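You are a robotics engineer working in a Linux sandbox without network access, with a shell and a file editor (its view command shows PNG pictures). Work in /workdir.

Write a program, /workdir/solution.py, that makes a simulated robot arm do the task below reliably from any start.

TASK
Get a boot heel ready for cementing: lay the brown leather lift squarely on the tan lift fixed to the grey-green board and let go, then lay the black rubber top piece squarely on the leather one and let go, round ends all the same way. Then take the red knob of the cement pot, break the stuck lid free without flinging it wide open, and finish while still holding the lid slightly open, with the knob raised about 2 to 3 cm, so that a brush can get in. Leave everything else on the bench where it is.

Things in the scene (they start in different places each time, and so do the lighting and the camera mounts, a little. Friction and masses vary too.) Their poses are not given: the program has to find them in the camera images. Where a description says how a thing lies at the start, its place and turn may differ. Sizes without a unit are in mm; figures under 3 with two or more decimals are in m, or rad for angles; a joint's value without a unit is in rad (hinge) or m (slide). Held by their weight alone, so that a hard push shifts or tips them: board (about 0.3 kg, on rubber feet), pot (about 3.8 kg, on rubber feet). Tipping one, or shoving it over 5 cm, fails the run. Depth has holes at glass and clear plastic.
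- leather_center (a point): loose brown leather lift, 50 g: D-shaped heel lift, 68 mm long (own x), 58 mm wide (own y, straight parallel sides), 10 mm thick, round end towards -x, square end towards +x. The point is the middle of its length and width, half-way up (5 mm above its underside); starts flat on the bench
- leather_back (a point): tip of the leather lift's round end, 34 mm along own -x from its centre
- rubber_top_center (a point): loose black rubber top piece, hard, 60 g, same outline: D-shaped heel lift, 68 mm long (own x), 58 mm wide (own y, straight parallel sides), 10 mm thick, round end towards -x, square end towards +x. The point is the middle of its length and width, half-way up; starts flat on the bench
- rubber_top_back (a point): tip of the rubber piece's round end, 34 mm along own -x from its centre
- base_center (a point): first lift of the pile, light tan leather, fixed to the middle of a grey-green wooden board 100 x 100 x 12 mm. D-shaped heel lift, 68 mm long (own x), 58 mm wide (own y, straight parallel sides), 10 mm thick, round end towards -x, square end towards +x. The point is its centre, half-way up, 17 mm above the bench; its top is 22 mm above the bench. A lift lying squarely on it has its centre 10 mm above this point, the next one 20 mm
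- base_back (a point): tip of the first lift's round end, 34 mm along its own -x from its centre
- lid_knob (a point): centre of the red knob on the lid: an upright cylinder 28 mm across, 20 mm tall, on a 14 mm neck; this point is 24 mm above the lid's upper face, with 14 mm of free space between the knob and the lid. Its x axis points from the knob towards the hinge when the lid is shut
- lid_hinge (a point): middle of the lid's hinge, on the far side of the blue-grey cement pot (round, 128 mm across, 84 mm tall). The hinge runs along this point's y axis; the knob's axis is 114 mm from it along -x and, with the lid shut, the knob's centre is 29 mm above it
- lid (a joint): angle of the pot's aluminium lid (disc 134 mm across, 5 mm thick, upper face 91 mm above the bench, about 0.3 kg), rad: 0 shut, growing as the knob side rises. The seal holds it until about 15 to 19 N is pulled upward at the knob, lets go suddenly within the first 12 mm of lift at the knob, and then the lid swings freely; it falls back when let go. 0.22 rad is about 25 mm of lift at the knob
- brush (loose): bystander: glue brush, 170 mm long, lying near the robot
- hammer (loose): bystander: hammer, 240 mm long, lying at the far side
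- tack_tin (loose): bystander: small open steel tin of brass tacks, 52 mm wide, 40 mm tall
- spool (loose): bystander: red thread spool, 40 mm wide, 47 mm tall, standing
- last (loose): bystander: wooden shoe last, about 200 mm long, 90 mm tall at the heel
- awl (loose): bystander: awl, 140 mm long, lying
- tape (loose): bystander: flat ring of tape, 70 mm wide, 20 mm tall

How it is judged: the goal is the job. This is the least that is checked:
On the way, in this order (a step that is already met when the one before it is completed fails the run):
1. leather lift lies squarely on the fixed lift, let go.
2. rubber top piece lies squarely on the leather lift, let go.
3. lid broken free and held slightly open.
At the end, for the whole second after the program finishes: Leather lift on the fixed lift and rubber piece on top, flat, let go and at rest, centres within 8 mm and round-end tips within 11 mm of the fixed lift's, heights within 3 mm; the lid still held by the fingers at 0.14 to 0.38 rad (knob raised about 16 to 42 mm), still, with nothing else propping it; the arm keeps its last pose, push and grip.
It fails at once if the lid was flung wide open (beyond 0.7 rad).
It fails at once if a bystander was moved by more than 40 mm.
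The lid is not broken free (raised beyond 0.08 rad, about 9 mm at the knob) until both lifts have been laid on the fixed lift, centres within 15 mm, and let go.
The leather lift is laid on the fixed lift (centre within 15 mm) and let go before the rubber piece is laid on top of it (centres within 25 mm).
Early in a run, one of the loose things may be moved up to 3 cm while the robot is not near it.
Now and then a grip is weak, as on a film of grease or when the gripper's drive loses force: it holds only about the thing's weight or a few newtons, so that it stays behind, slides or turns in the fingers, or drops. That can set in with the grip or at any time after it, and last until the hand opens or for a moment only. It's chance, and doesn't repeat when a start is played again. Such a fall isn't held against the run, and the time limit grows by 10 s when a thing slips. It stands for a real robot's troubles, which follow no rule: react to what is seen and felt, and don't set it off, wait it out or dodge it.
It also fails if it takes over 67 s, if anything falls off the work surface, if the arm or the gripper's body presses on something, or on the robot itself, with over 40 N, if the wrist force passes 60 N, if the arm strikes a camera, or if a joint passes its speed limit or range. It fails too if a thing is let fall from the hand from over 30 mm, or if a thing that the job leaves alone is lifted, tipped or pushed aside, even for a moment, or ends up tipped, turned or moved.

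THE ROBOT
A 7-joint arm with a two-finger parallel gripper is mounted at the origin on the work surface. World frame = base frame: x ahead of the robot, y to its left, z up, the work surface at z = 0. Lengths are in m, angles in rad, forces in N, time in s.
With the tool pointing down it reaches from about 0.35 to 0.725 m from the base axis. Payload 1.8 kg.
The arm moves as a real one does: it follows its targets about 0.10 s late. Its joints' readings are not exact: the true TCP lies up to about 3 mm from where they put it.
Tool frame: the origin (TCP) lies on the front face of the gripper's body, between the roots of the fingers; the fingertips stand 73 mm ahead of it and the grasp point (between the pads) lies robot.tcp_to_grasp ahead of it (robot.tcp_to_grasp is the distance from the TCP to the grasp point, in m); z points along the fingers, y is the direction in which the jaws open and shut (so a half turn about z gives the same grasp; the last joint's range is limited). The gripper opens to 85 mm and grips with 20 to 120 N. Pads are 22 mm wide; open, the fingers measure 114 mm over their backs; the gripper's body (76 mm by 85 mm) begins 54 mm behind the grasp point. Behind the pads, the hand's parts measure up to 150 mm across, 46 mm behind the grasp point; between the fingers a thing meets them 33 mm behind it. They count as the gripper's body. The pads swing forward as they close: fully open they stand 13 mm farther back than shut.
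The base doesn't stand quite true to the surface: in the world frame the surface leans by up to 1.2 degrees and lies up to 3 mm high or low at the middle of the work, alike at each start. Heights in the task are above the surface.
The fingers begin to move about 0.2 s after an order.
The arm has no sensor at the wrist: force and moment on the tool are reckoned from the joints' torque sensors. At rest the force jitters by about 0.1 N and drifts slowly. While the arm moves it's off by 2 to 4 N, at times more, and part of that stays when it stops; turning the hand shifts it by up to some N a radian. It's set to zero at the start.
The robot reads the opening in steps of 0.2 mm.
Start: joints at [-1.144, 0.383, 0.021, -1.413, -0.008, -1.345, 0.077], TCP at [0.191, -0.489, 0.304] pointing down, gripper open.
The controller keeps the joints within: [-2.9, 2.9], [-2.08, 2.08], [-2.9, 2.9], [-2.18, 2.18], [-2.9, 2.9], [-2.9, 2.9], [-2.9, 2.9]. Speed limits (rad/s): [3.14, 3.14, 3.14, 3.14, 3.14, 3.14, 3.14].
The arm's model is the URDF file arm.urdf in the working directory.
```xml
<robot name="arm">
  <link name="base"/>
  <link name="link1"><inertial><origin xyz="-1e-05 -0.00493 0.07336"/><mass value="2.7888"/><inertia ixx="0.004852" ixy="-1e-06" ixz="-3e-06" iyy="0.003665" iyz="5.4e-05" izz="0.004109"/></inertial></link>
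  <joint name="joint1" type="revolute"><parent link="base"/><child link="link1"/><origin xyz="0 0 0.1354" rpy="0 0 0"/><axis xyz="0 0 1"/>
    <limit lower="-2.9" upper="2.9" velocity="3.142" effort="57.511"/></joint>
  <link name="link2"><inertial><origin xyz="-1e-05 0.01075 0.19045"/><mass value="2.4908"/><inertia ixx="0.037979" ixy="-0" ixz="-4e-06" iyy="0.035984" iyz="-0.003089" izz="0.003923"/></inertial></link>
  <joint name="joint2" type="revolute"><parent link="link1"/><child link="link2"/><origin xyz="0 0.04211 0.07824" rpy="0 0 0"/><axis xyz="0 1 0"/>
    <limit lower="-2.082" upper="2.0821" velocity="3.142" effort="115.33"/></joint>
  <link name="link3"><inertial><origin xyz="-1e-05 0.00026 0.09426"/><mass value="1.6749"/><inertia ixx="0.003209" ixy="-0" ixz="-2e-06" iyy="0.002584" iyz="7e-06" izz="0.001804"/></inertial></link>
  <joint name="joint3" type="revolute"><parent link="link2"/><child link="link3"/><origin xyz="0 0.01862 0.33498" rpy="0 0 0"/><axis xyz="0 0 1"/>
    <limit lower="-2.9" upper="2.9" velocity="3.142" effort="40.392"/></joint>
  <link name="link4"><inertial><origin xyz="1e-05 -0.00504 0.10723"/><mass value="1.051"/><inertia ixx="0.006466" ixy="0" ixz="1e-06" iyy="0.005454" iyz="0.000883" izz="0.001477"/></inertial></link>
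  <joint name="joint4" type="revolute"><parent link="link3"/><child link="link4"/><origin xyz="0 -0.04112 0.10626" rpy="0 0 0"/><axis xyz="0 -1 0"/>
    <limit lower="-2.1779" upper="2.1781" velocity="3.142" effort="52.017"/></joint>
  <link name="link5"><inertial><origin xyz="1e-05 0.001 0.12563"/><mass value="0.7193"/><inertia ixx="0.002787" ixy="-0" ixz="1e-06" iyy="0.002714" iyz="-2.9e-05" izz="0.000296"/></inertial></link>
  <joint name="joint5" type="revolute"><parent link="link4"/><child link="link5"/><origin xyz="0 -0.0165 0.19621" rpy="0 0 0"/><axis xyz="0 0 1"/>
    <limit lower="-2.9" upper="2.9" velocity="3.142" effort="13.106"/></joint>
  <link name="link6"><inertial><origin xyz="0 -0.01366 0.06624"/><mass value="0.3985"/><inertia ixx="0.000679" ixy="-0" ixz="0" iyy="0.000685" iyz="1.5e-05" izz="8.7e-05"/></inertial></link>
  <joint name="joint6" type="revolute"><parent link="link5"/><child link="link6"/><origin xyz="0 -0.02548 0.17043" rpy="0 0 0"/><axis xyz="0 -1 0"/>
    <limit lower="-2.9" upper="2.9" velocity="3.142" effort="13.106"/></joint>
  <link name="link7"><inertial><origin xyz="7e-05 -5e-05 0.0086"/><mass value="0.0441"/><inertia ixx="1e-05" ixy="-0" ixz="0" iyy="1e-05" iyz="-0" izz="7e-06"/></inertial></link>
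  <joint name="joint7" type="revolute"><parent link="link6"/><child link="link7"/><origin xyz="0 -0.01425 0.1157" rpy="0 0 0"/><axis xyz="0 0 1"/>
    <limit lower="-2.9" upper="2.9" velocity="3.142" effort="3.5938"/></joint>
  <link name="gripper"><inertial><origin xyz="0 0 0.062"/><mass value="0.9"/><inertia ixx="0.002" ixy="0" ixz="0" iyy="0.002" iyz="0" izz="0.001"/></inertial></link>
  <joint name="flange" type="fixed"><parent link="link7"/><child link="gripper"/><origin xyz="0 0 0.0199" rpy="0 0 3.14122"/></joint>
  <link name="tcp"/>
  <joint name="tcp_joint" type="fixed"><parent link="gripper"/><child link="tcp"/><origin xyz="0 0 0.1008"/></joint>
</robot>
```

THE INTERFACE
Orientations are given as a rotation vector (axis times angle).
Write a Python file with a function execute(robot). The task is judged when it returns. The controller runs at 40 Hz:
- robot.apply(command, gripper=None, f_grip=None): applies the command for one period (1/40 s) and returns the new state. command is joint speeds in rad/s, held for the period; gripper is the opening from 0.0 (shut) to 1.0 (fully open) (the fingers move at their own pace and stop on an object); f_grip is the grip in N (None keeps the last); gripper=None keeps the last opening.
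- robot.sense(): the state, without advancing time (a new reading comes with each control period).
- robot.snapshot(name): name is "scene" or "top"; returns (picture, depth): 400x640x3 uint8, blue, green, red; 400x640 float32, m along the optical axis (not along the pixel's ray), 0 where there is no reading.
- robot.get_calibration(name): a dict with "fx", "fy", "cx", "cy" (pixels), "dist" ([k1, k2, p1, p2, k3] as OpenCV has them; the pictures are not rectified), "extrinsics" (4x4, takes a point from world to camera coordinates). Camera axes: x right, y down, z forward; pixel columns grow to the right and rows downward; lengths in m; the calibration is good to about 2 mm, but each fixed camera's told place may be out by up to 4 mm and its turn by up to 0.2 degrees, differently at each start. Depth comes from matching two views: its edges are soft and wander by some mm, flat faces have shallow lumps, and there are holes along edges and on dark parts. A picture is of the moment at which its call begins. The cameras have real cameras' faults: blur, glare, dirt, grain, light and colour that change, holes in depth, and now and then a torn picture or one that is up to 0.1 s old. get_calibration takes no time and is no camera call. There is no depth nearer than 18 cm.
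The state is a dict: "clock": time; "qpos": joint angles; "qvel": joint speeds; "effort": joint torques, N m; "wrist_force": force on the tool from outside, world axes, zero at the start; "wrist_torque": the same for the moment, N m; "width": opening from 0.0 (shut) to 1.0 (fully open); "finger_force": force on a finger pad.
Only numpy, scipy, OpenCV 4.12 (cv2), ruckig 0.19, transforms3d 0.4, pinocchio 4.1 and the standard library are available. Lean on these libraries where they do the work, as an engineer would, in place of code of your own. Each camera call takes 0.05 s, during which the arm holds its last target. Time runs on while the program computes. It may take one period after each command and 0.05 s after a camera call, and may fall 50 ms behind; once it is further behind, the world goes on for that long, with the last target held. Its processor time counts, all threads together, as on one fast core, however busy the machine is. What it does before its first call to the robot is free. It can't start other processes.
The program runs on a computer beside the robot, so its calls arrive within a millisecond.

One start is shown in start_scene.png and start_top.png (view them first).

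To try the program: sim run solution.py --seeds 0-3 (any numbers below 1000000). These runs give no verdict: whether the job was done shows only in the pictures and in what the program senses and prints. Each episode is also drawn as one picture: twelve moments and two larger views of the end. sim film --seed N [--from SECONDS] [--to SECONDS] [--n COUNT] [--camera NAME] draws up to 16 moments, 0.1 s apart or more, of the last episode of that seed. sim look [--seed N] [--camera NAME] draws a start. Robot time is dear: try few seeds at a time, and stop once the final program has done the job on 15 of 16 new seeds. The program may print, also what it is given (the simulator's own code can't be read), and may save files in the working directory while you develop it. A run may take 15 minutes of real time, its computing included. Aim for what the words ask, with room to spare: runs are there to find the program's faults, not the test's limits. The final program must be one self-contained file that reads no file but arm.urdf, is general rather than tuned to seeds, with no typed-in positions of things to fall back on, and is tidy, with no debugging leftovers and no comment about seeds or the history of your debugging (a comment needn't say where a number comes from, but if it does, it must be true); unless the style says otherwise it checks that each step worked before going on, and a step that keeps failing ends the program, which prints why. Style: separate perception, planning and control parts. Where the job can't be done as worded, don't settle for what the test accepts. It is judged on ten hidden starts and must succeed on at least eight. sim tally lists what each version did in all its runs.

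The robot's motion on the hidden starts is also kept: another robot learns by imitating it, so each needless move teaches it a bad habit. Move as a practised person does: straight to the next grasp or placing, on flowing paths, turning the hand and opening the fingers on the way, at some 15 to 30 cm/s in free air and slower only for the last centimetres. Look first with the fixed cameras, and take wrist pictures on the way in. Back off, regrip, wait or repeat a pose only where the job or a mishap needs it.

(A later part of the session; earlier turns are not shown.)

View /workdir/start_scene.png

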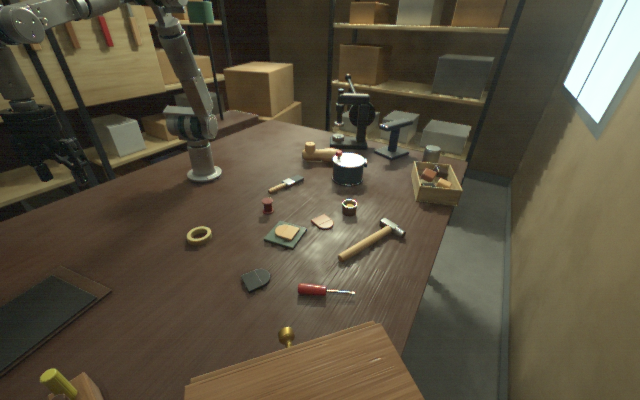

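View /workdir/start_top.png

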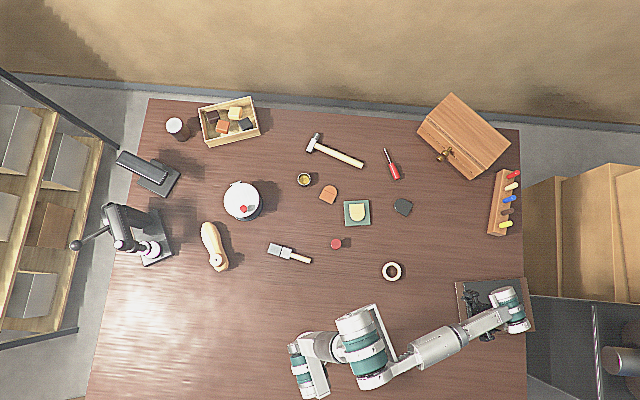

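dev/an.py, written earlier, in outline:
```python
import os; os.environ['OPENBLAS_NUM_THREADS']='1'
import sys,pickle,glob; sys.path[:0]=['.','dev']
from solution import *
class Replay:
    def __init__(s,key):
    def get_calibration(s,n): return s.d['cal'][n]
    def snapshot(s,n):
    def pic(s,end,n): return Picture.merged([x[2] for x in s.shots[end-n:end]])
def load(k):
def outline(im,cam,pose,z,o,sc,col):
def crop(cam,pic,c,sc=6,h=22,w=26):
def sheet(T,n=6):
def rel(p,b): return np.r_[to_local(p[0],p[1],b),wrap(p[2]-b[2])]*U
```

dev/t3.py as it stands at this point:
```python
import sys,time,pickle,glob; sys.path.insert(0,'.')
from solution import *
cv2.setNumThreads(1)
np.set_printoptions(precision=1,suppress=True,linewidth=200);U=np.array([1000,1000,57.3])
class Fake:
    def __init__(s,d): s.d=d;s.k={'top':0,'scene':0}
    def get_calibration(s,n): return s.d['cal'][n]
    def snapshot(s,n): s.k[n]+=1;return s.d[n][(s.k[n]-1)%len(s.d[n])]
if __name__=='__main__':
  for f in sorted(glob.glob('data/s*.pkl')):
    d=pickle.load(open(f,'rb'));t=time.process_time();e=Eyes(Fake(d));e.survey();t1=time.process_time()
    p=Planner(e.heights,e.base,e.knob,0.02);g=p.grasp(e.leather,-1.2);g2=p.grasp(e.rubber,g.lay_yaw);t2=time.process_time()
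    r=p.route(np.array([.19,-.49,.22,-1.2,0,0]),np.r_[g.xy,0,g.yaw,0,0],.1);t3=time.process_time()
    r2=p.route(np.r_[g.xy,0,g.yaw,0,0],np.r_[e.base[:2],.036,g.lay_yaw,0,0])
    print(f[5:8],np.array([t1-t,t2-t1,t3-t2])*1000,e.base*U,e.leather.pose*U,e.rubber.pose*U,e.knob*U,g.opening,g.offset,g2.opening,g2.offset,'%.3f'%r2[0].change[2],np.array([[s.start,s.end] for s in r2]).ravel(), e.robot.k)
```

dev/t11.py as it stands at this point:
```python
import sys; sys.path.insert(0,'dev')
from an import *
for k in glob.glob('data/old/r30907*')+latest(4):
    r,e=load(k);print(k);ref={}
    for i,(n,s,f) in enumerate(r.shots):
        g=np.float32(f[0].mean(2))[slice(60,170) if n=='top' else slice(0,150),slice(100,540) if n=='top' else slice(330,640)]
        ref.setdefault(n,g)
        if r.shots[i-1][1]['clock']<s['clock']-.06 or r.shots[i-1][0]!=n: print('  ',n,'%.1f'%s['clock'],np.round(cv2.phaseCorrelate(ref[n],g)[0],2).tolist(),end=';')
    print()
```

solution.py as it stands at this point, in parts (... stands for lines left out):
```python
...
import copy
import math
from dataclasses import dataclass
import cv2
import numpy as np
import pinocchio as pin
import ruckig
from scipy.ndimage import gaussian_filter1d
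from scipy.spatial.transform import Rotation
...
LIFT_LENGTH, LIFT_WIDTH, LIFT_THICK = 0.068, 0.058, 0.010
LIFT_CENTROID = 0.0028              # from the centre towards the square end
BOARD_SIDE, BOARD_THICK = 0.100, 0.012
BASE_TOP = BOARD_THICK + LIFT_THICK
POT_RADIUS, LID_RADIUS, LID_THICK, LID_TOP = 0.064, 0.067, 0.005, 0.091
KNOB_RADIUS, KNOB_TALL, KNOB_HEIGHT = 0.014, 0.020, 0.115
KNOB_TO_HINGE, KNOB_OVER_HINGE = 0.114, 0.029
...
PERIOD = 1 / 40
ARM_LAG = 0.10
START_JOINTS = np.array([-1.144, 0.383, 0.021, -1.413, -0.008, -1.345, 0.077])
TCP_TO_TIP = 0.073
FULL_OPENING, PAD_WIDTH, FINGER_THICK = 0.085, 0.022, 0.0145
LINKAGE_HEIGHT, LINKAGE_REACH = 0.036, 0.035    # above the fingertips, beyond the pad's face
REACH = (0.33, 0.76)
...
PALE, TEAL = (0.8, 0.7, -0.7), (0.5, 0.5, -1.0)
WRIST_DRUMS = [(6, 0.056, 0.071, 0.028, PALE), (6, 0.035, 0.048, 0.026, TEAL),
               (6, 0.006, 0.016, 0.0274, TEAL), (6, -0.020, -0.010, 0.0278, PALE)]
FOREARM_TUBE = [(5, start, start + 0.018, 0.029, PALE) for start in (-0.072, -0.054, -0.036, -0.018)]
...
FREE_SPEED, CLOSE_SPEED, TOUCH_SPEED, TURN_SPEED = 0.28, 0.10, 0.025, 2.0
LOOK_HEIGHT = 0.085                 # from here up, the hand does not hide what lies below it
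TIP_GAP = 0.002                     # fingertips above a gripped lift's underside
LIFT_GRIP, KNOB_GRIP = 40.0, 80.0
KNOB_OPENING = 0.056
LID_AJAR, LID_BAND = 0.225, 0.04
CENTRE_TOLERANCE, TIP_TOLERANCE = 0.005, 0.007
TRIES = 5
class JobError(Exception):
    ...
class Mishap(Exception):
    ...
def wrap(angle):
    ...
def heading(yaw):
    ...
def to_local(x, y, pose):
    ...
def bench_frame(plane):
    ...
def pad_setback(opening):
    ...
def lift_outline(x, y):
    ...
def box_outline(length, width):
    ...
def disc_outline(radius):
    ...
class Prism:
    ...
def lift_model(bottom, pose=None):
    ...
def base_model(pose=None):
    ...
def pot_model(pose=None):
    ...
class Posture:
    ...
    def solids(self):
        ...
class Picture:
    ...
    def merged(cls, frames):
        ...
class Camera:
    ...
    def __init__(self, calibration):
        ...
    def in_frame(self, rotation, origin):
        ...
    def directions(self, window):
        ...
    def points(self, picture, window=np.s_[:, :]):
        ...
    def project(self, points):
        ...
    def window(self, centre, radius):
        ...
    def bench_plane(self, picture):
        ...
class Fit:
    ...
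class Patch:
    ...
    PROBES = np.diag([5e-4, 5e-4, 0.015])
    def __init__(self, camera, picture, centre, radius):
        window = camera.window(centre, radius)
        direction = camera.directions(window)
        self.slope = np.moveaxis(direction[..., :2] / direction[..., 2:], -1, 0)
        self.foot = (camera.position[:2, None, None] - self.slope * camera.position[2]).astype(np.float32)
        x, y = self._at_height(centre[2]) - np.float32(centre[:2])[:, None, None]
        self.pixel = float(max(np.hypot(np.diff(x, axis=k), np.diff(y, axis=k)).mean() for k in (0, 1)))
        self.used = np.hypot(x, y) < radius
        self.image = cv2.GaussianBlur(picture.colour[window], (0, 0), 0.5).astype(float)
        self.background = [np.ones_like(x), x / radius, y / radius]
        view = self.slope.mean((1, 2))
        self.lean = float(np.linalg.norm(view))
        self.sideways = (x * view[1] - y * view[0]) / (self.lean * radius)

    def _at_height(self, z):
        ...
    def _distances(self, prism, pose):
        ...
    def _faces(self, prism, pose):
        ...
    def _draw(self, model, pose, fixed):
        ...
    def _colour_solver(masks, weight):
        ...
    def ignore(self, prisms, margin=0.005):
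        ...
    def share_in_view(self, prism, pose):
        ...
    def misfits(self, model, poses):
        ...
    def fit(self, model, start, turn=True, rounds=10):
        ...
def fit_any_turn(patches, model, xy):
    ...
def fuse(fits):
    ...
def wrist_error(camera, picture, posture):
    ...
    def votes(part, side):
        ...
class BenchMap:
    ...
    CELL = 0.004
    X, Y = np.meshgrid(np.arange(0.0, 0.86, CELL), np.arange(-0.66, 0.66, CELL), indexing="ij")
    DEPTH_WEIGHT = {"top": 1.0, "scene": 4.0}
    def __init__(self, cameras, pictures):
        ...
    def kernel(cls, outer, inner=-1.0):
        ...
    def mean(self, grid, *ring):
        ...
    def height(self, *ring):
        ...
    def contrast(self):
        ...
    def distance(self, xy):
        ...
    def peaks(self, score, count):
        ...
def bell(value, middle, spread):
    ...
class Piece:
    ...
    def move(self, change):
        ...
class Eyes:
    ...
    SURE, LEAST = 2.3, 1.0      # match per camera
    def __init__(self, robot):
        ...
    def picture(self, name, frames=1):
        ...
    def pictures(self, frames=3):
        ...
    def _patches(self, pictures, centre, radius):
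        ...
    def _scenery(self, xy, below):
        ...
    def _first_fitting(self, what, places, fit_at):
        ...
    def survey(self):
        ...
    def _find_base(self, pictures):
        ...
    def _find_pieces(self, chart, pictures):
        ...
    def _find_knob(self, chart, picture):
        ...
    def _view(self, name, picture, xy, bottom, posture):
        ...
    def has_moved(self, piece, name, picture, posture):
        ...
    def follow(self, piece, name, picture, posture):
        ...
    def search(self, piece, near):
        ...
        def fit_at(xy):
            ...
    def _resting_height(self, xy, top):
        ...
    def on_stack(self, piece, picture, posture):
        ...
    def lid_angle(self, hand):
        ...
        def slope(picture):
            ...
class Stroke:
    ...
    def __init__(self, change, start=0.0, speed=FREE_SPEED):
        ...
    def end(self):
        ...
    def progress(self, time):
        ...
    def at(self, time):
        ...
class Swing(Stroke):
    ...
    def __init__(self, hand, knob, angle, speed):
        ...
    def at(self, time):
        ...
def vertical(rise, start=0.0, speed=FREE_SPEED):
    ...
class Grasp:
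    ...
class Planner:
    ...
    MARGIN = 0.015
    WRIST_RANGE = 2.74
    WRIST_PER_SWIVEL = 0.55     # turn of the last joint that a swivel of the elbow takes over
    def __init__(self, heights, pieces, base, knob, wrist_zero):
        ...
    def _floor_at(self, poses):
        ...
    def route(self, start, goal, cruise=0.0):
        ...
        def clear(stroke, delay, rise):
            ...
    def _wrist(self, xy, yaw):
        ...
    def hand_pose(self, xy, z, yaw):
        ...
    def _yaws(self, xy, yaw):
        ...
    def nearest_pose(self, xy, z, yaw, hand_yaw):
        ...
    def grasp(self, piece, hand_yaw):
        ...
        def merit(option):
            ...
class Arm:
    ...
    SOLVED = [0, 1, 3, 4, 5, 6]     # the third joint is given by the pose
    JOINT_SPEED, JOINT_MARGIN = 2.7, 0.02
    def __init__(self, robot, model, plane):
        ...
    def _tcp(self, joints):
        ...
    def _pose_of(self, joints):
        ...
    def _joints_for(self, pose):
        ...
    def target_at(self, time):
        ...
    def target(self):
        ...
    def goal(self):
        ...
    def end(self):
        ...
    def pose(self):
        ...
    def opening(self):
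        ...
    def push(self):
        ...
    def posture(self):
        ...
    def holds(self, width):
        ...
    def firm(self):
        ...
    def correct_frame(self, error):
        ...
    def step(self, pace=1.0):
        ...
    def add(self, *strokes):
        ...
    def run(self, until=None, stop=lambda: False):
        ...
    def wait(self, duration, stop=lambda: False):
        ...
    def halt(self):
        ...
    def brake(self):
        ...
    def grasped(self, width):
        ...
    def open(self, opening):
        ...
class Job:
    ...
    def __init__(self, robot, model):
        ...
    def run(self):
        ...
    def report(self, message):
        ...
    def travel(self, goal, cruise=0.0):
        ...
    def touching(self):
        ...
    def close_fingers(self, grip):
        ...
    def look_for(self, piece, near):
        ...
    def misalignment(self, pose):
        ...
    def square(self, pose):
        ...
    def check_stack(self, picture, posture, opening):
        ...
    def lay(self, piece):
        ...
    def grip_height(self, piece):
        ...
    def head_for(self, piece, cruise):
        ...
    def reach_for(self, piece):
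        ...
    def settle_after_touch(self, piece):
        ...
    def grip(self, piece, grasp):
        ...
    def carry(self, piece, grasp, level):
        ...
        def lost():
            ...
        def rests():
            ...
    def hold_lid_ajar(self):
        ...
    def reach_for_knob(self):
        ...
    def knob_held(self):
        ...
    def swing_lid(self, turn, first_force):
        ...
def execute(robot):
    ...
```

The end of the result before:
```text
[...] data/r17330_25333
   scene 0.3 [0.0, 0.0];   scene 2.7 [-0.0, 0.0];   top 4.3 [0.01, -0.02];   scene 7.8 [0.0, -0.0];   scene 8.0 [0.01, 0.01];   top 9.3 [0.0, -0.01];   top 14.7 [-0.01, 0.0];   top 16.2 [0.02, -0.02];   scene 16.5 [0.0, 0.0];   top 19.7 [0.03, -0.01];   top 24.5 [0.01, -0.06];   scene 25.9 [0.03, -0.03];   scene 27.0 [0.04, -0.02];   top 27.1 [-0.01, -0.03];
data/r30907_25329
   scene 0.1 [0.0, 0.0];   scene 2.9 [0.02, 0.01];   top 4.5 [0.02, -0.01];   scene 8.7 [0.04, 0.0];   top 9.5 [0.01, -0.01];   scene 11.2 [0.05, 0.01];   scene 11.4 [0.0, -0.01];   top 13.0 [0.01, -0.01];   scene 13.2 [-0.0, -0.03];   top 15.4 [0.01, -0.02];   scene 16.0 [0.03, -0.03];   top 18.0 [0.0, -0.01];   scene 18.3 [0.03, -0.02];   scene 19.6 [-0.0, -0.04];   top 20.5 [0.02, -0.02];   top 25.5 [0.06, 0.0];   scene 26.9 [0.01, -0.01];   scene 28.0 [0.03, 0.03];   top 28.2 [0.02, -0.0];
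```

```bash
cd /workdir; cat > dev/t12.py <<'E'
import sys; sys.path.insert(0,'dev')
from an import *
T=[]
for k in glob.glob('data/old/r30907*')+glob.glob('data/r30907*'):
    r,e=load(k);c=0
    for i,(n,s,f) in enumerate(r.shots):
        if (i==0 or r.shots[i-1][1]['clock']<s['clock']-.06 or r.shots[i-1][0]!=n) and c<8:
            im,o=crop(e.cameras[n],Picture.merged([f]),(*e.base[:2],.02),5,22,22);outline(im,e.cameras[n],e.base,.022,o,5,(0,255,0));cv2.putText(im,'%.1f'%s['clock'],(2,12),0,.45,(0,0,255));T.append(im);c+=1
sheet(T,8)
E
python3 dev/t12.py
```

View /workdir/dev/a.png

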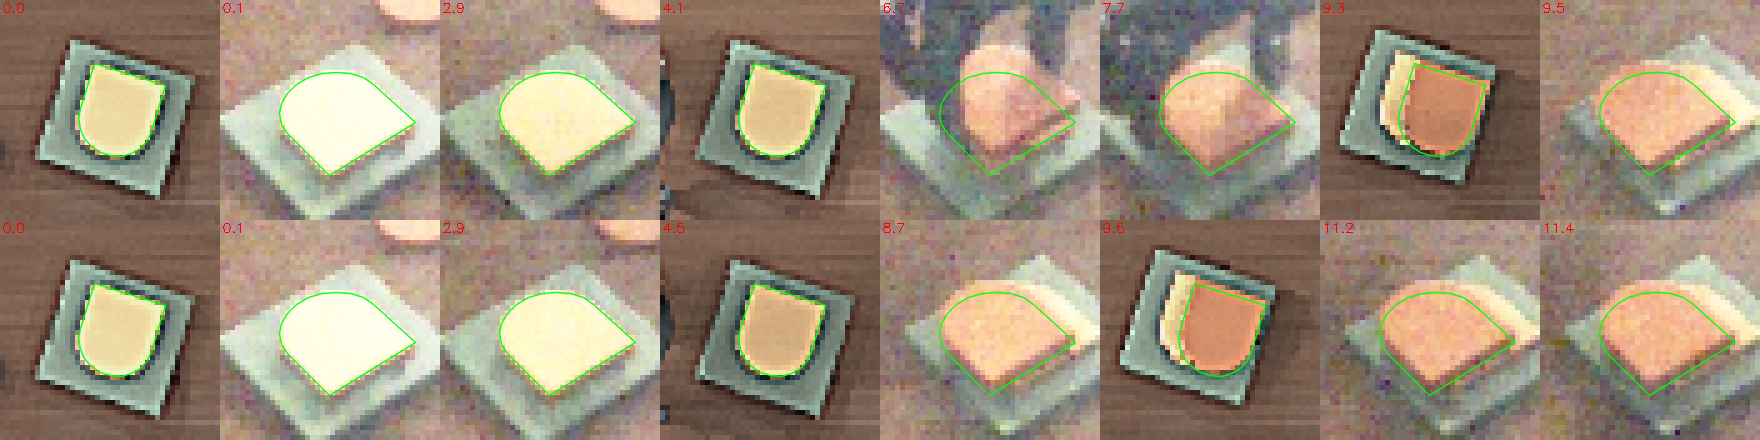

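```bash
cd /workdir; cat > dev/watch.py <<'E'
import numpy as np, cv2
def execute(robot):
    def pic(): return cv2.GaussianBlur(np.float32(robot.snapshot('scene')[0]),(0,0),1.5)[130:330,150:450]
    ref=pic();out=[]
    while robot.sense()['clock']<10:
        for i in range(10): robot.apply(np.zeros(7))
        p=pic();d=np.abs(p-ref*p.mean()/ref.mean()).sum(2);ref=p
        if d.max()>45: v,u=np.unravel_index(d.argmax(),d.shape);out.append('%.1f:(%d,%d)%d'%(robot.sense()['clock'],u+150,v+130,d.max()))
    print(*out)
E
sim run dev/watch.py --seeds 0-3 | grep -v -E "peaks|drawn|printed"
```

```text
seed 0: ran (11.55 s)
    0.3:(377,207)293 0.7:(378,207)250 0.9:(376,207)138 1.2:(437,235)120 1.6:(377,207)211 1.9:(377,207)287 2.1:(377,207)324 2.5:(377,207)308 2.8:(377,207)303 3.0:(377,207)231 3.4:(380,208)144 3.6:(337,239)123 4.0:(379,207)221 4.2:(377,207)303 4.5:(377,207)331 4.8:(377,207)338 5.2:(377,207)280 5.5:(379,207)215 5.8:(311,131)117 6.0:(379,207)182 6.3:(377,207)271 6.7:(377,207)316 7.0:(377,207)338 7.2:(377,207)313 7.5:(377,207)268 7.8:(377,207)160 8.2:(208,133)125 8.4:(377,207)183 8.8:(377,207)286 9.1:(377,207)323 9.3:(377,207)326 9.7:(377,207)325 9.9:(377,207)245 10.2:(380,208)139
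seed 1: ran (11.55 s)
seed 2: ran (11.55 s)
    0.3:(398,213)45 0.9:(398,213)58 1.2:(399,213)101 1.6:(399,213)98 1.9:(399,213)118 2.1:(399,213)119 2.5:(398,213)56 3.4:(399,213)45 3.6:(399,213)102 4.0:(399,213)101 4.2:(399,213)100 4.5:(399,213)102 5.8:(399,213)82 6.0:(399,213)97 6.3:(399,213)115 6.7:(399,213)117 7.0:(399,213)101 7.2:(398,213)58 7.8:(398,213)56 8.2:(399,213)84 8.4:(399,213)99 8.8:(399,213)115 9.1:(399,213)99 9.3:(398,213)72
seed 3: ran (11.55 s)
4 run
```

```bash
cd /workdir; for s in 0 1 2 3; do sim film --seed $s --from 0.2 --to 10 --n 16 --camera top; done; python3 - <<'E'
import cv2,numpy as np,glob,os
F=sorted(glob.glob('pics/part_*'),key=os.path.getmtime)[-4:];rows=[]
for f in F:
    im=np.float32(cv2.imread(f));T=[im[i*225:(i+1)*225,j*300:(j+1)*300][50:190,70:230] for i in range(4) for j in range(4)]
    D=[cv2.GaussianBlur(np.abs(t-T[0]).sum(2),(0,0),1.5) for t in T];print(f,im.shape,[int(d.max()) for d in D])
    rows.append(np.vstack([cv2.resize(x,None,fx=2.5,fy=2.5) for x in(T[-1],np.dstack([D[-1]*3]*3))]))
cv2.imwrite('dev/a.png',np.hstack(rows).clip(0,255))
E
```

View /workdir/dev/a.png

```text
picture: /workdir/pics/part_3_0.png
picture: /workdir/pics/part_4_1.png
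picture: /workdir/pics/part_5_2.png
picture: /workdir/pics/part_6_3.png
pics/part_3_0.png (900, 1200, 3) [0, 8, 10, 10, 5, 7, 7, 7, 8, 7, 7, 7, 8, 7, 8, 7]
pics/part_4_1.png (900, 1200, 3) [0, 16, 7, 4, 7, 5, 6, 6, 7, 4, 4, 6, 7, 4, 6, 6]
pics/part_5_2.png (900, 1200, 3) [0, 13, 15, 15, 15, 15, 15, 15, 15, 15, 15, 15, 15, 15, 15, 15]
pics/part_6_3.png (900, 1200, 3) [0, 9, 6, 7, 9, 9, 8, 9, 8, 8, 8, 7, 7, 7, 7, 8]
[ WARN:0@0.137] global loadsave.cpp:1063 imwrite_ Unsupported depth image for selected encoder is fallbacked to CV_8U.
```

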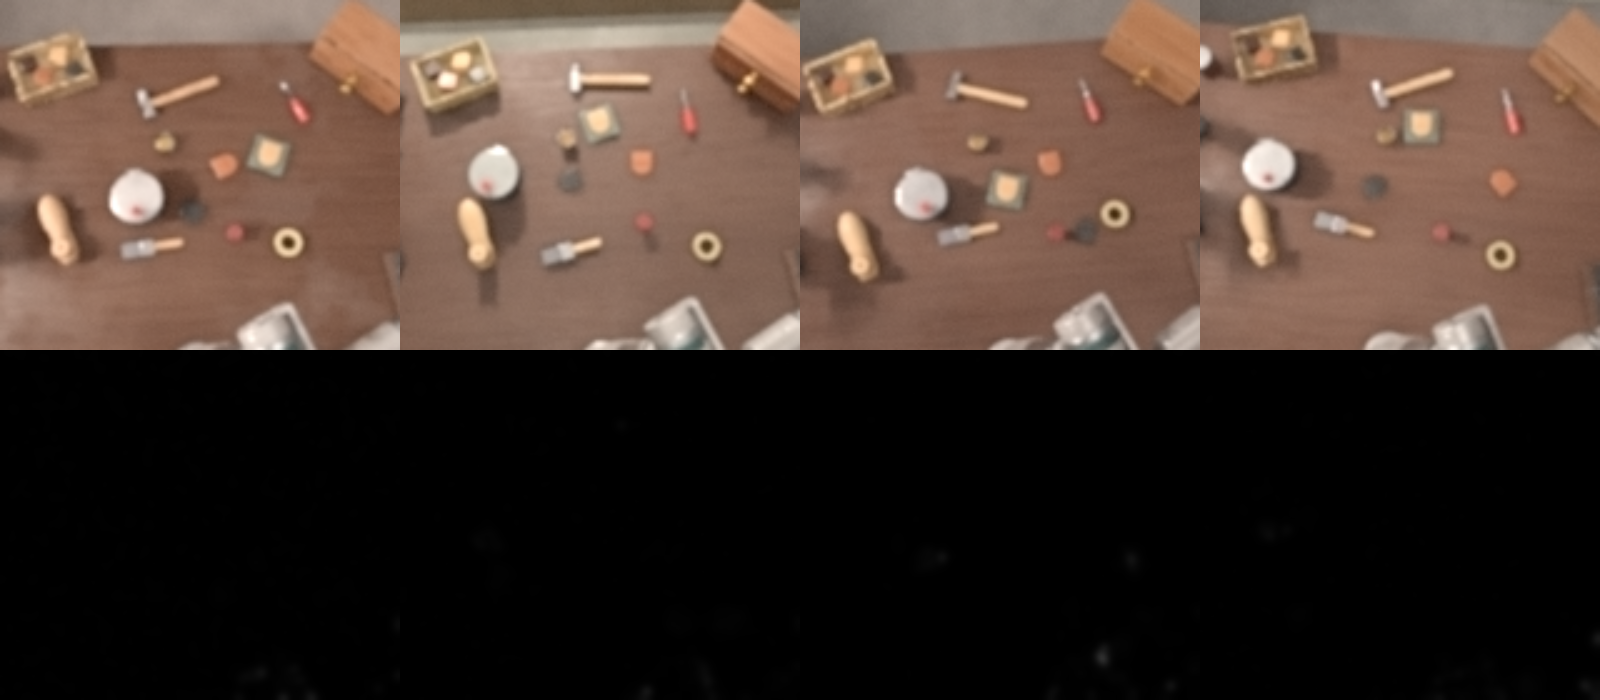

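```bash
cd /workdir; cat > dev/t13.py <<'E'
import sys; sys.path.insert(0,'dev')
from an import *
for k in glob.glob('data/old/r*')+latest(4):
    r,e=load(k);print(k,end=' ');c=0
    for i,(n,s,f) in enumerate(r.shots):
        if s['clock']>6 and (r.shots[i-1][1]['clock']<s['clock']-.06 or r.shots[i-1][0]!=n) and (n=='top' or s['clock']<9) and c<6:
            p=Patch(e.cameras[n],Picture.merged([f]),(*e.base[:2],.012),.09).ignore(lift_model(.012,e.base)+lift_model(.03,e.base),.004 )
            print(n,'%.1f'%s['clock'],rel(p.fit(base_model()[:1],e.base,rounds=25).pose,e.base),end='; ');c+=1
    print()
r,e=load(glob.glob('data/old/r30907*')[0]);L=r.d['log']
for i,(v,g,f,s,tg,p) in enumerate(L):
    if 6.6<s['clock']<8.1:print('%.2f'%s['clock'],rel(p[[0,1,3]],e.base),'%.1f'%(p[2]*1e3),s['wrist_force'],'%.1f %.1f'%(s['width']*85,s['finger_force']))
E
python3 dev/t13.py
```

```text
data/old/r97535_11002 top 6.5 [-1.3  0.3  0.1]; scene 8.6 [ 1.  -1.2 -0.2]; top 11.5 [ 0.4 -0.1  0.2]; top 16.8 [ 0.6 -0.2  0.1]; top 19.9 [ 0.4 -0.1  0. ]; top 22.8 [ 0.8 -0.2 -0.1]; 
data/old/r30907_11006 scene 6.7 [ 0.6 -0.7  0. ]; scene 7.7 [ 3.4 -0.9  0.9]; top 9.3 [ 4.6 15.8 -0.2]; top 11.9 [ 4.3 15.7 -0.5]; top 17.1 [ 4.7 15.8 -0.2]; top 19.7 [ 6.4 16.4  0.3]; 
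data/old/r17330_11003 scene 6.8 [ 0.8 -0.  -0.3]; top 8.3 [0.3 0.1 0.2]; scene 8.6 [ 1.  -0.1 -0.3]; top 12.2 [ 0.3 -0.  -0.2]; top 17.9 [0.4 0.5 0.4]; top 20.2 [  1.7 -17.6  -0.3]; 
data/r20401_25334 scene 7.8 [-0.5 -0.4  0.4]; top 8.6 [ 0.   0.4 -0. ]; top 13.8 [ 0.1  0.5 -0.3]; top 17.4 [ 0.1  0.5 -0.3]; top 20.0 [-0.   0.5 -0.2]; 
data/r97535_25330 top 6.8 [-0.5  0.3  0.3]; top 11.1 [ 0.3 -0.1  0. ]; top 15.8 [ 0.2 -0.1 -0. ]; top 18.4 [ 0.5 -0.2 -0. ]; 
data/r17330_25333 scene 7.8 [0.2 0.1 0.3]; scene 8.0 [0.3 0.1 0.2]; top 9.3 [0.3 0.  0.1]; top 14.7 [ 0.4  0.3 -0.5]; top 16.2 [ 0.2  0.1 -0.5]; top 19.7 [-3.3  2.8  7.6]; 
data/r30907_25329 scene 8.7 [ 5.2 16.2 -0.2]; top 9.5 [ 4.3 15.6 -0.5]; top 13.0 [ 4.4 15.6 -0.4]; top 15.4 [ 4.3 15.7 -0.5]; top 18.0 [ 4.4 15.5 -0.4]; top 20.5 [ 4.3 15.6 -0.5]; 
6.62 [ 6.  -2.  -0.2] 36.5 [-4.4  0.4 -0.7] 55.5 42.4
6.65 [ 5.6 -2.1 -0.2] 36.0 [-3.6  0.5 -1. ] 55.5 42.4
6.67 [ 5.2 -2.2 -0.2] 35.8 [-4.1  1.4 -0.7] 55.5 42.4
6.80 [ 5.1 -2.6 -0.1] 35.2 [-4.7  1.4 -1.3] 55.5 42.4
6.83 [ 5.1 -2.6 -0. ] 35.1 [-4.2  1.3 -1.5] 55.5 42.4
6.85 [ 5.1 -2.4 -0. ] 35.0 [-4.1  1.4 -1.9] 55.5 42.4
6.88 [ 5.1 -2.3 -0. ] 35.0 [-4.5  1.8 -1.7] 55.5 42.4
6.90 [ 5.1 -2.3 -0. ] 34.8 [-4.3  1.2  0.3] 55.5 42.4
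6.92 [ 5.  -2.3  0. ] 34.6 [-4.1  1.6 -0.2] 55.5 42.4
6.95 [ 4.9 -2.3  0. ] 34.1 [-4.9 -0.1  0.4] 55.5 42.4
6.97 [ 4.8 -2.4  0. ] 33.3 [-4.7  0.9  0.1] 55.5 42.4
7.00 [ 4.7 -2.4  0. ] 32.0 [-3.7 -0.2 -1.6] 55.5 42.4
7.03 [ 4.  -2.5  0.1] 30.5 [-3.6 -1.9 -2.4] 55.5 42.4
7.05 [ 2.4 -2.4  0.1] 28.8 [-4.3 -0.5 -0.3] 55.5 42.4
7.08 [ 0.7 -2.3  0. ] 26.9 [-3.5  0.7 -0.5] 55.5 42.4
7.10 [-0.9 -2.2  0. ] 25.1 [-4.4  1.1 -1. ] 55.5 42.4
7.12 [-2.5 -2.2  0. ] 23.5 [-4.3  1.1  0.3] 55.5 42.4
7.15 [-4.  -2.1  0. ] 22.3 [-4.9  0.  -0.2] 55.5 42.4
7.17 [-4.7 -2.1  0. ] 21.5 [-3.1  0.8 -0.8] 55.5 42.4
7.20 [-4.6 -2.1  0.1] 20.8 [-2.6  1.6 -1.4] 55.5 42.4
7.22 [-4.4 -2.3  0.1] 20.5 [-2.9  1.  -1.2] 55.5 42.4
7.25 [-4.2 -2.4  0.1] 20.3 [-2.5  0.3 -2.4] 55.5 42.4
7.28 [-4.  -2.5  0.1] 20.2 [-2.1  0.5 -1.7] 55.5 42.4
7.30 [-3.8 -2.7  0.1] 20.0 [-2.6 -0.8 -1.9] 55.5 42.4
7.33 [-3.6 -2.6  0.1] 19.8 [-3.  -0.7 -1.9] 55.5 42.4
7.35 [-3.5 -2.4  0.1] 19.6 [-3.1 -0.6 -1.4] 55.5 42.4
7.38 [-3.3 -2.3  0.1] 19.5 [-3.  -0.4 -1.1] 55.5 42.4
7.40 [-3.2 -2.3  0.1] 19.2 [-2.9 -0.9 -1.2] 55.5 42.4
7.42 [-3.1 -2.3  0.1] 18.9 [-3.2 -0.7 -0.9] 55.5 42.4
7.45 [-3.1 -2.3  0.1] 18.8 [-2.9 -1.2 -0.8] 55.5 42.4
7.47 [-3.1 -2.3  0.1] 18.8 [-2.7 -0.8 -0.2] 55.5 42.6
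7.50 [-3.1 -2.3  0.1] 18.7 [-2.8 -0.6  0.7] 55.5 42.9
7.53 [-3.1 -2.3  0.1] 18.7 [-2.7 -0.3  1.1] 55.5 43.0
7.55 [-3.1 -2.3  0.1] 18.7 [-3.   0.   1.7] 55.5 43.3
7.58 [-3.  -2.3  0.1] 18.6 [-3.   0.1  2. ] 55.5 43.5
7.60 [-3.  -2.3  0.1] 18.6 [-1.7 -0.1 -0.8] 58.0 0.0
7.62 [-2.9 -2.3  0.1] 18.3 [-2.1  0.2 -2. ] 61.4 0.0
7.65 [-2.7 -2.5  0.1] 17.9 [-2.   0.  -1.4] 64.9 0.0
7.67 [-2.8 -2.5  0.1] 17.5 [-2.6  0.6 -1.3] 68.4 0.0
7.75 [-3.  -2.3  0.1] 17.2 [-2.2  1.  -1.8] 78.4 0.0
7.78 [-3.  -2.3  0.1] 17.1 [-2.   1.5 -1.7] 79.8 0.0
7.80 [-3.  -2.4  0.1] 17.0 [-2.1  1.3 -1.7] 80.0 0.0
7.83 [-3.  -2.5  0.1] 17.0 [-2.4  0.7 -1.6] 80.0 0.0
7.85 [-3.1 -2.6  0.1] 17.0 [-2.   0.7 -1.4] 80.0 0.0
7.88 [-3.  -2.6  0.1] 17.0 [-2.   0.9 -1.3] 80.0 0.0
7.90 [-3.  -2.5  0.1] 17.0 [-2.   1.1 -1.2] 80.0 0.0
7.92 [-3.1 -2.4  0.1] 17.0 [-1.8  0.5 -2.2] 80.0 0.0
7.95 [-3.3 -2.3  0.1] 17.0 [-1.5  0.  -2.5] 80.0 0.0
7.97 [-3.7 -2.4  0.1] 17.1 [-2.4 -1.3 -2.5] 80.0 0.0
8.00 [-5.  -2.4  0.1] 17.7 [-4.1  0.2 -2.3] 80.0 0.0
8.03 [-6.7 -2.2  0.1] 19.2 [-3.6  0.9 -3.5] 80.0 0.0
8.05 [-8.2 -2.   0. ] 21.9 [-3.7  1.1 -2.9] 80.0 0.0
8.07 [-9.4 -2.   0. ] 25.9 [-3.   0.8 -3.7] 80.0 0.0
```

```bash
cd /workdir; cat > dev/bench.py <<'E'
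import sys; sys.path.insert(0,'dev')
from an import *
from t3 import Fake
import solution as S
def cases():
    C=[];model=pin.buildModelFromUrdf('arm.urdf')
    for f in sorted(glob.glob('data/s*.pkl')):
        d=pickle.load(open(f,'rb'));e=Eyes(Fake(d));e.survey()
        for P in e.pieces:
            for n in e.cameras: C.append((f[5:8]+P.name[0]+n[0],e.cameras[n],Picture.merged(d[n][3:5]),P.pose.copy(),[]))
    for k in glob.glob('data/old/r*')+glob.glob('data/r*'):
        r,e=load(k)
        class R:
            def sense(s): return r.shots[0][1]
        arm=Arm(R(),model,e.plane);P=e.pieces[1];truth=P.pose.copy()
        if '17330' in k: truth[:2]+=Rotation.from_rotvec([0,0,truth[2]]).apply([.0028,-.0270,0])[:2]
        for i,(n,s,f) in enumerate(r.shots):
            if s['clock']>1.5 and (r.shots[i-1][1]['clock']<s['clock']-.06 or r.shots[i-1][0]!=n):
                arm.robot.sense=lambda:s;po=arm.posture()
                if np.linalg.norm(po.hand[:2]-truth[:2])<.015 and po.hand[2]<.02:break
                pic=Picture.merged([x[2] for x in r.shots[i:i+3] if x[0]==n and x[1]['clock']<s['clock']+.11])
                if e._view(n,pic,truth,0,po).share_in_view(lift_model(0)[0],truth)>.9: C.append((k[-11:-6]+n[0]+'%.0f'%s['clock'],e.cameras[n],pic,truth,po))
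    return C
def run(C,tag):
    E=[];rng=np.random.default_rng(0);bad=[]
    for name,cam,pic,t,po in C:
        for j in range(2):
            xy=t[:2]+rng.uniform(-.008,.008,2);p=Patch(cam,pic,(*xy,.01),S.__dict__.get('RAD',.058))
            if po: p.ignore(po.solids())
            f,=S.fit_any_turn([p],lift_model(0),xy);E.append(np.r_[rel(f.pose,t),p.lean>.7])
            if abs(E[-1][2])>8 or np.hypot(*E[-1][:2])>4: bad.append('%s(%.0f,%.0f,%.0f)'%(name,*E[-1][:3]))
    E=np.array(E);print(tag,len(E),*['flips %d rms'%(abs(x[:,2])>25).sum()+str(np.sqrt((x[abs(x[:,2])<25,:3]**2).mean(0)).round(2).tolist()) for x in(E[E[:,3]==0],E[E[:,3]==1])],'\n    ',*bad)
if __name__=='__main__':
    C=cases();pickle.dump([c for c in C],open('data/bench.pk','wb'));run(C,'base')
    oi,of=Patch.__init__,Patch._faces
    def mk(quad,grad,pre=None):
        def init(self,camera,picture,centre,radius):
            oi(self,camera,picture,centre,radius);o,x,y=self.background;self.xy=x,y
            if quad:self.background=[o,x,y,x*x,x*y,y*y]
        def faces(self,prism,pose):
            w,f=of(self,prism,pose)
            return w,([f[0]*self.xy[0],f[0]*self.xy[1]] if grad else [])+f
        Patch.__init__,Patch._faces=init,faces
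    for q,g in((1,0),(0,1),(1,1)): mk(q,g);run(C,(q,g))
E
time python3 dev/bench.py
```

```text
base 148 flips 1 rms[0.71, 0.45, 3.01] flips 1 rms[1.34, 1.06, 1.31] 
     s01rt(2,1,-173) s08rt(-0,-0,13) s08rt(-0,-0,11) 30907s9(4,2,-2) 30907s9(6,3,-3) 17330t8(2,-1,10) 17330t8(1,-2,10) 30907s9(10,-5,98)
(1, 0) 148 flips 1 rms[0.43, 0.56, 2.46] flips 0 rms[1.18, 1.16, 1.43] 
     s01rt(1,0,-172) s08rt(-0,-0,10) s08rt(-0,-0,10) 30907s11(4,3,1) 17330t8(2,-2,10)
(0, 1) 148 flips 1 rms[0.75, 0.75, 3.1] flips 1 rms[0.95, 1.1, 1.49] 
     s01rt(2,1,-172) s08rt(-1,-4,14) s08rt(-1,-1,10) 17330t8(2,-2,11) 17330t8(1,-2,11) 30907s9(8,-5,94)
(1, 1) 148 flips 2 rms[0.55, 0.49, 1.87] flips 1 rms[0.92, 1.17, 1.36] 
     s01rt(2,0,-171) s08rt(0,-1,8) s08rt(-0,-1,10) 17330t8(12,-8,-53) 30907s9(8,-3,93)

real	0m15.918s
user	0m14.599s
sys	0m1.213s
```

```bash
cd /workdir; sed -i 's/self.background = \[np.ones_like(x), x \/ radius, y \/ radius\]/self.background = [(x \/ radius) ** i * (y \/ radius) ** j for i in range(3) for j in range(3 - i)]/' solution.py; cat > dev/t14.py <<'E'
import sys; sys.path.insert(0,'dev')
from an import *
model=pin.buildModelFromUrdf('arm.urdf');T=[]
for k in glob.glob('data/old/r*')+glob.glob('data/r*'):
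    r,e=load(k);print(k)
    class R:
        def sense(s): return r.shots[0][1]
    arm=Arm(R(),model,e.plane);L=r.d['log'];rel_t=[L[i][3]['clock'] for i in range(1,len(L)) if L[i][1]>.8 and L[i-1][1]==0 and np.linalg.norm(L[i][5][:2]-e.base[:2])<.03 and L[i][3]['width']>.6]
    c=0;last=None
    for i,(n,s,f) in enumerate(r.shots):
        if rel_t and s['clock']>rel_t[0]+.8 and (r.shots[i-1][1]['clock']<s['clock']-.06 or r.shots[i-1][0]!=n):
            arm.robot.sense=lambda:s;po=arm.posture();cnt=min(2,sum(t<s['clock'] for t in rel_t));bot=.012+.01*cnt
            pic=Picture.merged([x[2] for x in r.shots[i:i+3] if x[0]==n and x[1]['clock']<s['clock']+.11]);cam=e.cameras[n]
            p=Patch(cam,pic,(*e.base[:2],.012),.09).ignore(po.solids())
            if p.share_in_view(base_model()[0],e.base)<.8 or np.linalg.norm(po.hand[:2]-e.base[:2])<.05 or c>=7:continue
            c+=1;b=p.ignore([Prism(lift_outline,.012,bot+.01,e.base)],.004).fit(base_model()[:1],e.base,rounds=20).pose;out=[]
            for v in range(3):
                p=Patch(cam,pic,(*e.base[:2],bot+.005),.062).ignore(po.solids())
                m=[base_model(b)[:1],base_model(b)+(lift_model(.022,e.base) if cnt==2 else []),base_model(b)[:1]+[Prism(lift_outline,.012,bot,b)]][v]+lift_model(bot)
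                st=[e.base+(*(sl*heading(e.base[2])),0) for sl in np.arange(-3,4)*.005];ft=p.fit(m,st[np.argmin(p.misfits(m,st))]);out+=[rel(ft.pose,e.base)]
                if v==1: sd=np.sqrt(np.diag(np.linalg.inv(ft.information)))*U
            print('  %5s %4.1f %d'%(n,s['clock'],cnt),*['%-20s'%x for x in out],'sd',sd)
E
python3 dev/t14.py
```

```text
data/old/r97535_11002
  scene 10.8 1 [ 0.1 -1.3 -3.2]     [ 0.1 -0.4 -2.8]     [ 0.1 -0.4 -2.8]     sd [1.5 1.5 0.9]
    top 11.5 1 [-0.9 -1.2 -1.8]     [-0.3 -1.5 -3.1]     [-0.3 -1.5 -3.1]     sd [0.8 0.8 1.1]
    top 16.8 2 [-1.8  0.6 -1.5]     [ 3.3  1.4 -1.5]     [3.7 0.7 0.6]        sd [0.7 0.8 1.4]
  scene 18.4 2 [ 1.  -9.5  1. ]     [0.8 1.8 1.4]        [1.  1.8 2.2]        sd [1.6 1.7 1.5]
    top 19.9 2 [-1.9  0.7 -1.2]     [1.5 1.3 1.6]        [3.7 0.7 1. ]        sd [0.8 0.7 1.1]
  scene 21.6 2 [ 1.  -9.5  1. ]     [0.8 1.7 1.6]        [1.  1.6 1.6]        sd [1.6 1.7 1.5]
  scene 22.7 2 [ 0.7 -9.7 -0.1]     [0.8 1.8 1.5]        [1.  1.8 2.2]        sd [1.6 1.7 1.5]
data/old/r30907_11006
    top  9.3 1 [ 1.2 -1.8 -0.5]     [ 1.1 -2.2 -0.2]     [ 1.1 -2.2 -0.2]     sd [0.7 0.7 1. ]
  scene  9.5 1 [ 3.6 -4.3 -0.4]     [ 2.  -3.9  0.3]     [ 2.  -3.9  0.3]     sd [1.2 1.2 0.9]
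  scene 11.2 1 [ 3.1 -4.3 -0.4]     [ 1.7 -4.   0.8]     [ 1.7 -4.   0.8]     sd [1.2 1.2 0.9]
    top 11.9 1 [ 1.3 -1.7 -0.2]     [ 1.4 -2.3  0.7]     [ 1.4 -2.3  0.7]     sd [0.7 0.7 0.9]
    top 17.1 2 [-6.7  1.6  4.9]     [-6.1 -1.1 -0.3]     [-3.3 -2.3 -3.2]     sd [0.8 0.7 0.9]
  scene 17.3 2 [ 2.  -7.6  0.1]     [-7.3 -4.2  0.1]     [ 1.2 -5.4 -2.1]     sd [1.3 1.3 1.3]
    top 23.6 2 [-4.9  0.2 -1.1]     [-4.2  1.2 -1.1]     [-0.8 -0.1 -1.8]     sd [0.8 0.8 0.9]
data/old/r17330_11003
    top  8.3 1 [ 2.2 -1.1 -0.1]     [ 2.7 -1.7 -0.5]     [ 2.7 -1.7 -0.5]     sd [0.6 0.7 1.1]
  scene  8.6 1 [ 3.1 -1.8  0.7]     [ 2.  -1.7  1. ]     [ 2.  -1.7  1. ]     sd [1.6 1.6 1. ]
  scene 10.7 1 [ 2.8 -2.1  1.3]     [ 0.9 -1.6  2.4]     [ 0.9 -1.6  2.4]     sd [1.6 1.6 0.9]
  scene 11.0 1 [ 2.8 -2.1  1.5]     [ 1.  -1.6  2.6]     [ 1.  -1.6  2.6]     sd [1.6 1.6 0.9]
    top 12.2 1 [ 2.  -1.1  0.1]     [ 2.8 -1.8 -0.3]     [ 2.8 -1.8 -0.3]     sd [0.6 0.7 1.1]
    top 17.9 2 [ 3.1 -3.1  0.3]     [-0.7  3.8  1.7]     [-0.4  4.4  1.8]     sd [1.  0.9 1.7]
  scene 18.1 2 [ 9.4 -0.  -0.5]     [ 0.2  7.9 -5.1]     [ 7.4  2.9 -2.8]     sd [1.7 1.8 1.5]
data/r17330_25333
  scene  7.8 1 [0.4 1.9 1.3]        [-1.   2.9  2.7]     [-1.   2.9  2.7]     sd [1.6 1.6 1.3]
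  scene  8.0 1 [0.3 1.9 1.5]        [-0.7  2.8  1.8]     [-0.7  2.8  1.8]     sd [1.6 1.6 1.2]
    top  9.3 1 [0.7 2.1 0.8]        [0.9 2.4 0.1]        [0.9 2.4 0.1]        sd [0.7 0.7 1.2]
    top 14.7 2 [  2.4   1.2 -10.2]  [ 5.2 -0.8  5. ]     [ 0.3 -0.5  2.6]     sd [0.9 0.8 2.9]
    top 16.2 2 [ 2.   0.4 -6.4]     [ 4.9 -1.   4.7]     [ 5.  -0.9  3.9]     sd [0.9 0.8 2.9]
  scene 16.5 2 [12.  -6.2  9. ]     [7.7 1.3 1.1]        [5.4 2.  4.7]        sd [1.7 1.7 1.4]
    top 24.5 2 [ -0.2  -2.  -17.1]  [ 0.4  0.3 -5.9]     [  1.1   0.1 -11.8]  sd [0.8 0.6 1.7]
data/r30907_25329
  scene  8.7 1 [ 4.7 -1.4  0.9]     [ 2.2 -0.9  0.6]     [ 2.2 -0.9  0.6]     sd [1.2 1.2 0.9]
    top  9.5 1 [ 2.   0.9 -0.6]     [2.1 0.2 0.1]        [2.1 0.2 0.1]        sd [0.7 0.7 0.8]
  scene 11.2 1 [ 4.7 -0.9  0.7]     [ 2.2 -1.   1.2]     [ 2.2 -1.   1.2]     sd [1.2 1.2 1. ]
  scene 11.4 1 [ 4.5 -1.4  0.8]     [ 2.  -1.1  0.8]     [ 2.  -1.1  0.8]     sd [1.2 1.2 0.9]
    top 13.0 1 [ 1.9  0.9 -0.7]     [2.  0.4 0. ]        [2.  0.4 0. ]        sd [0.7 0.7 0.8]
  scene 13.2 1 [ 5.1 -1.3  0.2]     [ 2.3 -0.7  0.1]     [ 2.3 -0.7  0.1]     sd [1.2 1.2 0.9]
    top 15.4 1 [ 1.8  0.9 -0.7]     [2.1 0.3 0.1]        [2.1 0.3 0.1]        sd [0.7 0.7 0.8]
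data/r20401_25334
  scene  7.8 1 [ 3.7  0.6 -0.9]     [ 4.6  1.2 -0.5]     [ 4.6  1.2 -0.5]     sd [1.5 1.5 1.5]
    top  8.6 1 [ 4.8 -0.5 -1.5]     [ 5.3 -1.7 -0.9]     [ 5.3 -1.7 -0.9]     sd [0.7 0.7 1.1]
    top 13.8 2 [-0.2 -0.5 -1.1]     [ 2.2 -0.3  0.5]     [-1.   1.2  0.4]     sd [0.7 0.8 1.7]
  scene 15.2 2 [13.8  0.  -3.8]     [ 0.8  1.3 -0.6]     [ 1.   0.  -0.3]     sd [1.6 1.6 1.8]
  scene 15.8 2 [13.8 -0.  -3.8]     [ 0.9  1.3 -0. ]     [ 1.   0.  -0.4]     sd [1.6 1.6 1.8]
    top 17.4 2 [-0.2  0.4  2.2]     [2.3 0.4 0.9]        [-0.3  1.4  0.3]     sd [0.7 0.7 1.3]
  scene 18.8 2 [13.7  0.  -4.7]     [ 0.8  1.2 -0.6]     [ 0.9  0.1 -0.4]     sd [1.6 1.6 1.8]
data/r97535_25330
  scene 10.3 1 [-0.9  0.3 -1.9]     [-1.2  0.6 -1.4]     [-1.2  0.6 -1.4]     sd [1.5 1.5 1. ]
    top 11.1 1 [-1.8 -0.  -0.1]     [-0.3 -0.2  0.3]     [-0.3 -0.2  0.3]     sd [0.8 0.8 1.1]
    top 15.8 2 [ 0.4  3.8 -0. ]     [3.4 3.5 0.2]        [ 3.9  3.3 -0.2]     sd [0.8 0.8 1.2]
  scene 17.1 2 [ 0.7 -7.9  2. ]     [1.  1.6 3.5]        [1.3 1.5 2.8]        sd [1.5 1.6 1.5]
  scene 18.3 2 [ 0.6 -8.   2.1]     [1.  1.5 3.4]        [1.3 1.3 2.7]        sd [1.5 1.6 1.5]
    top 18.4 2 [0.6 3.5 0.3]        [3.9 3.7 0.1]        [ 4.   3.3 -0.6]     sd [0.8 0.8 1.3]
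```

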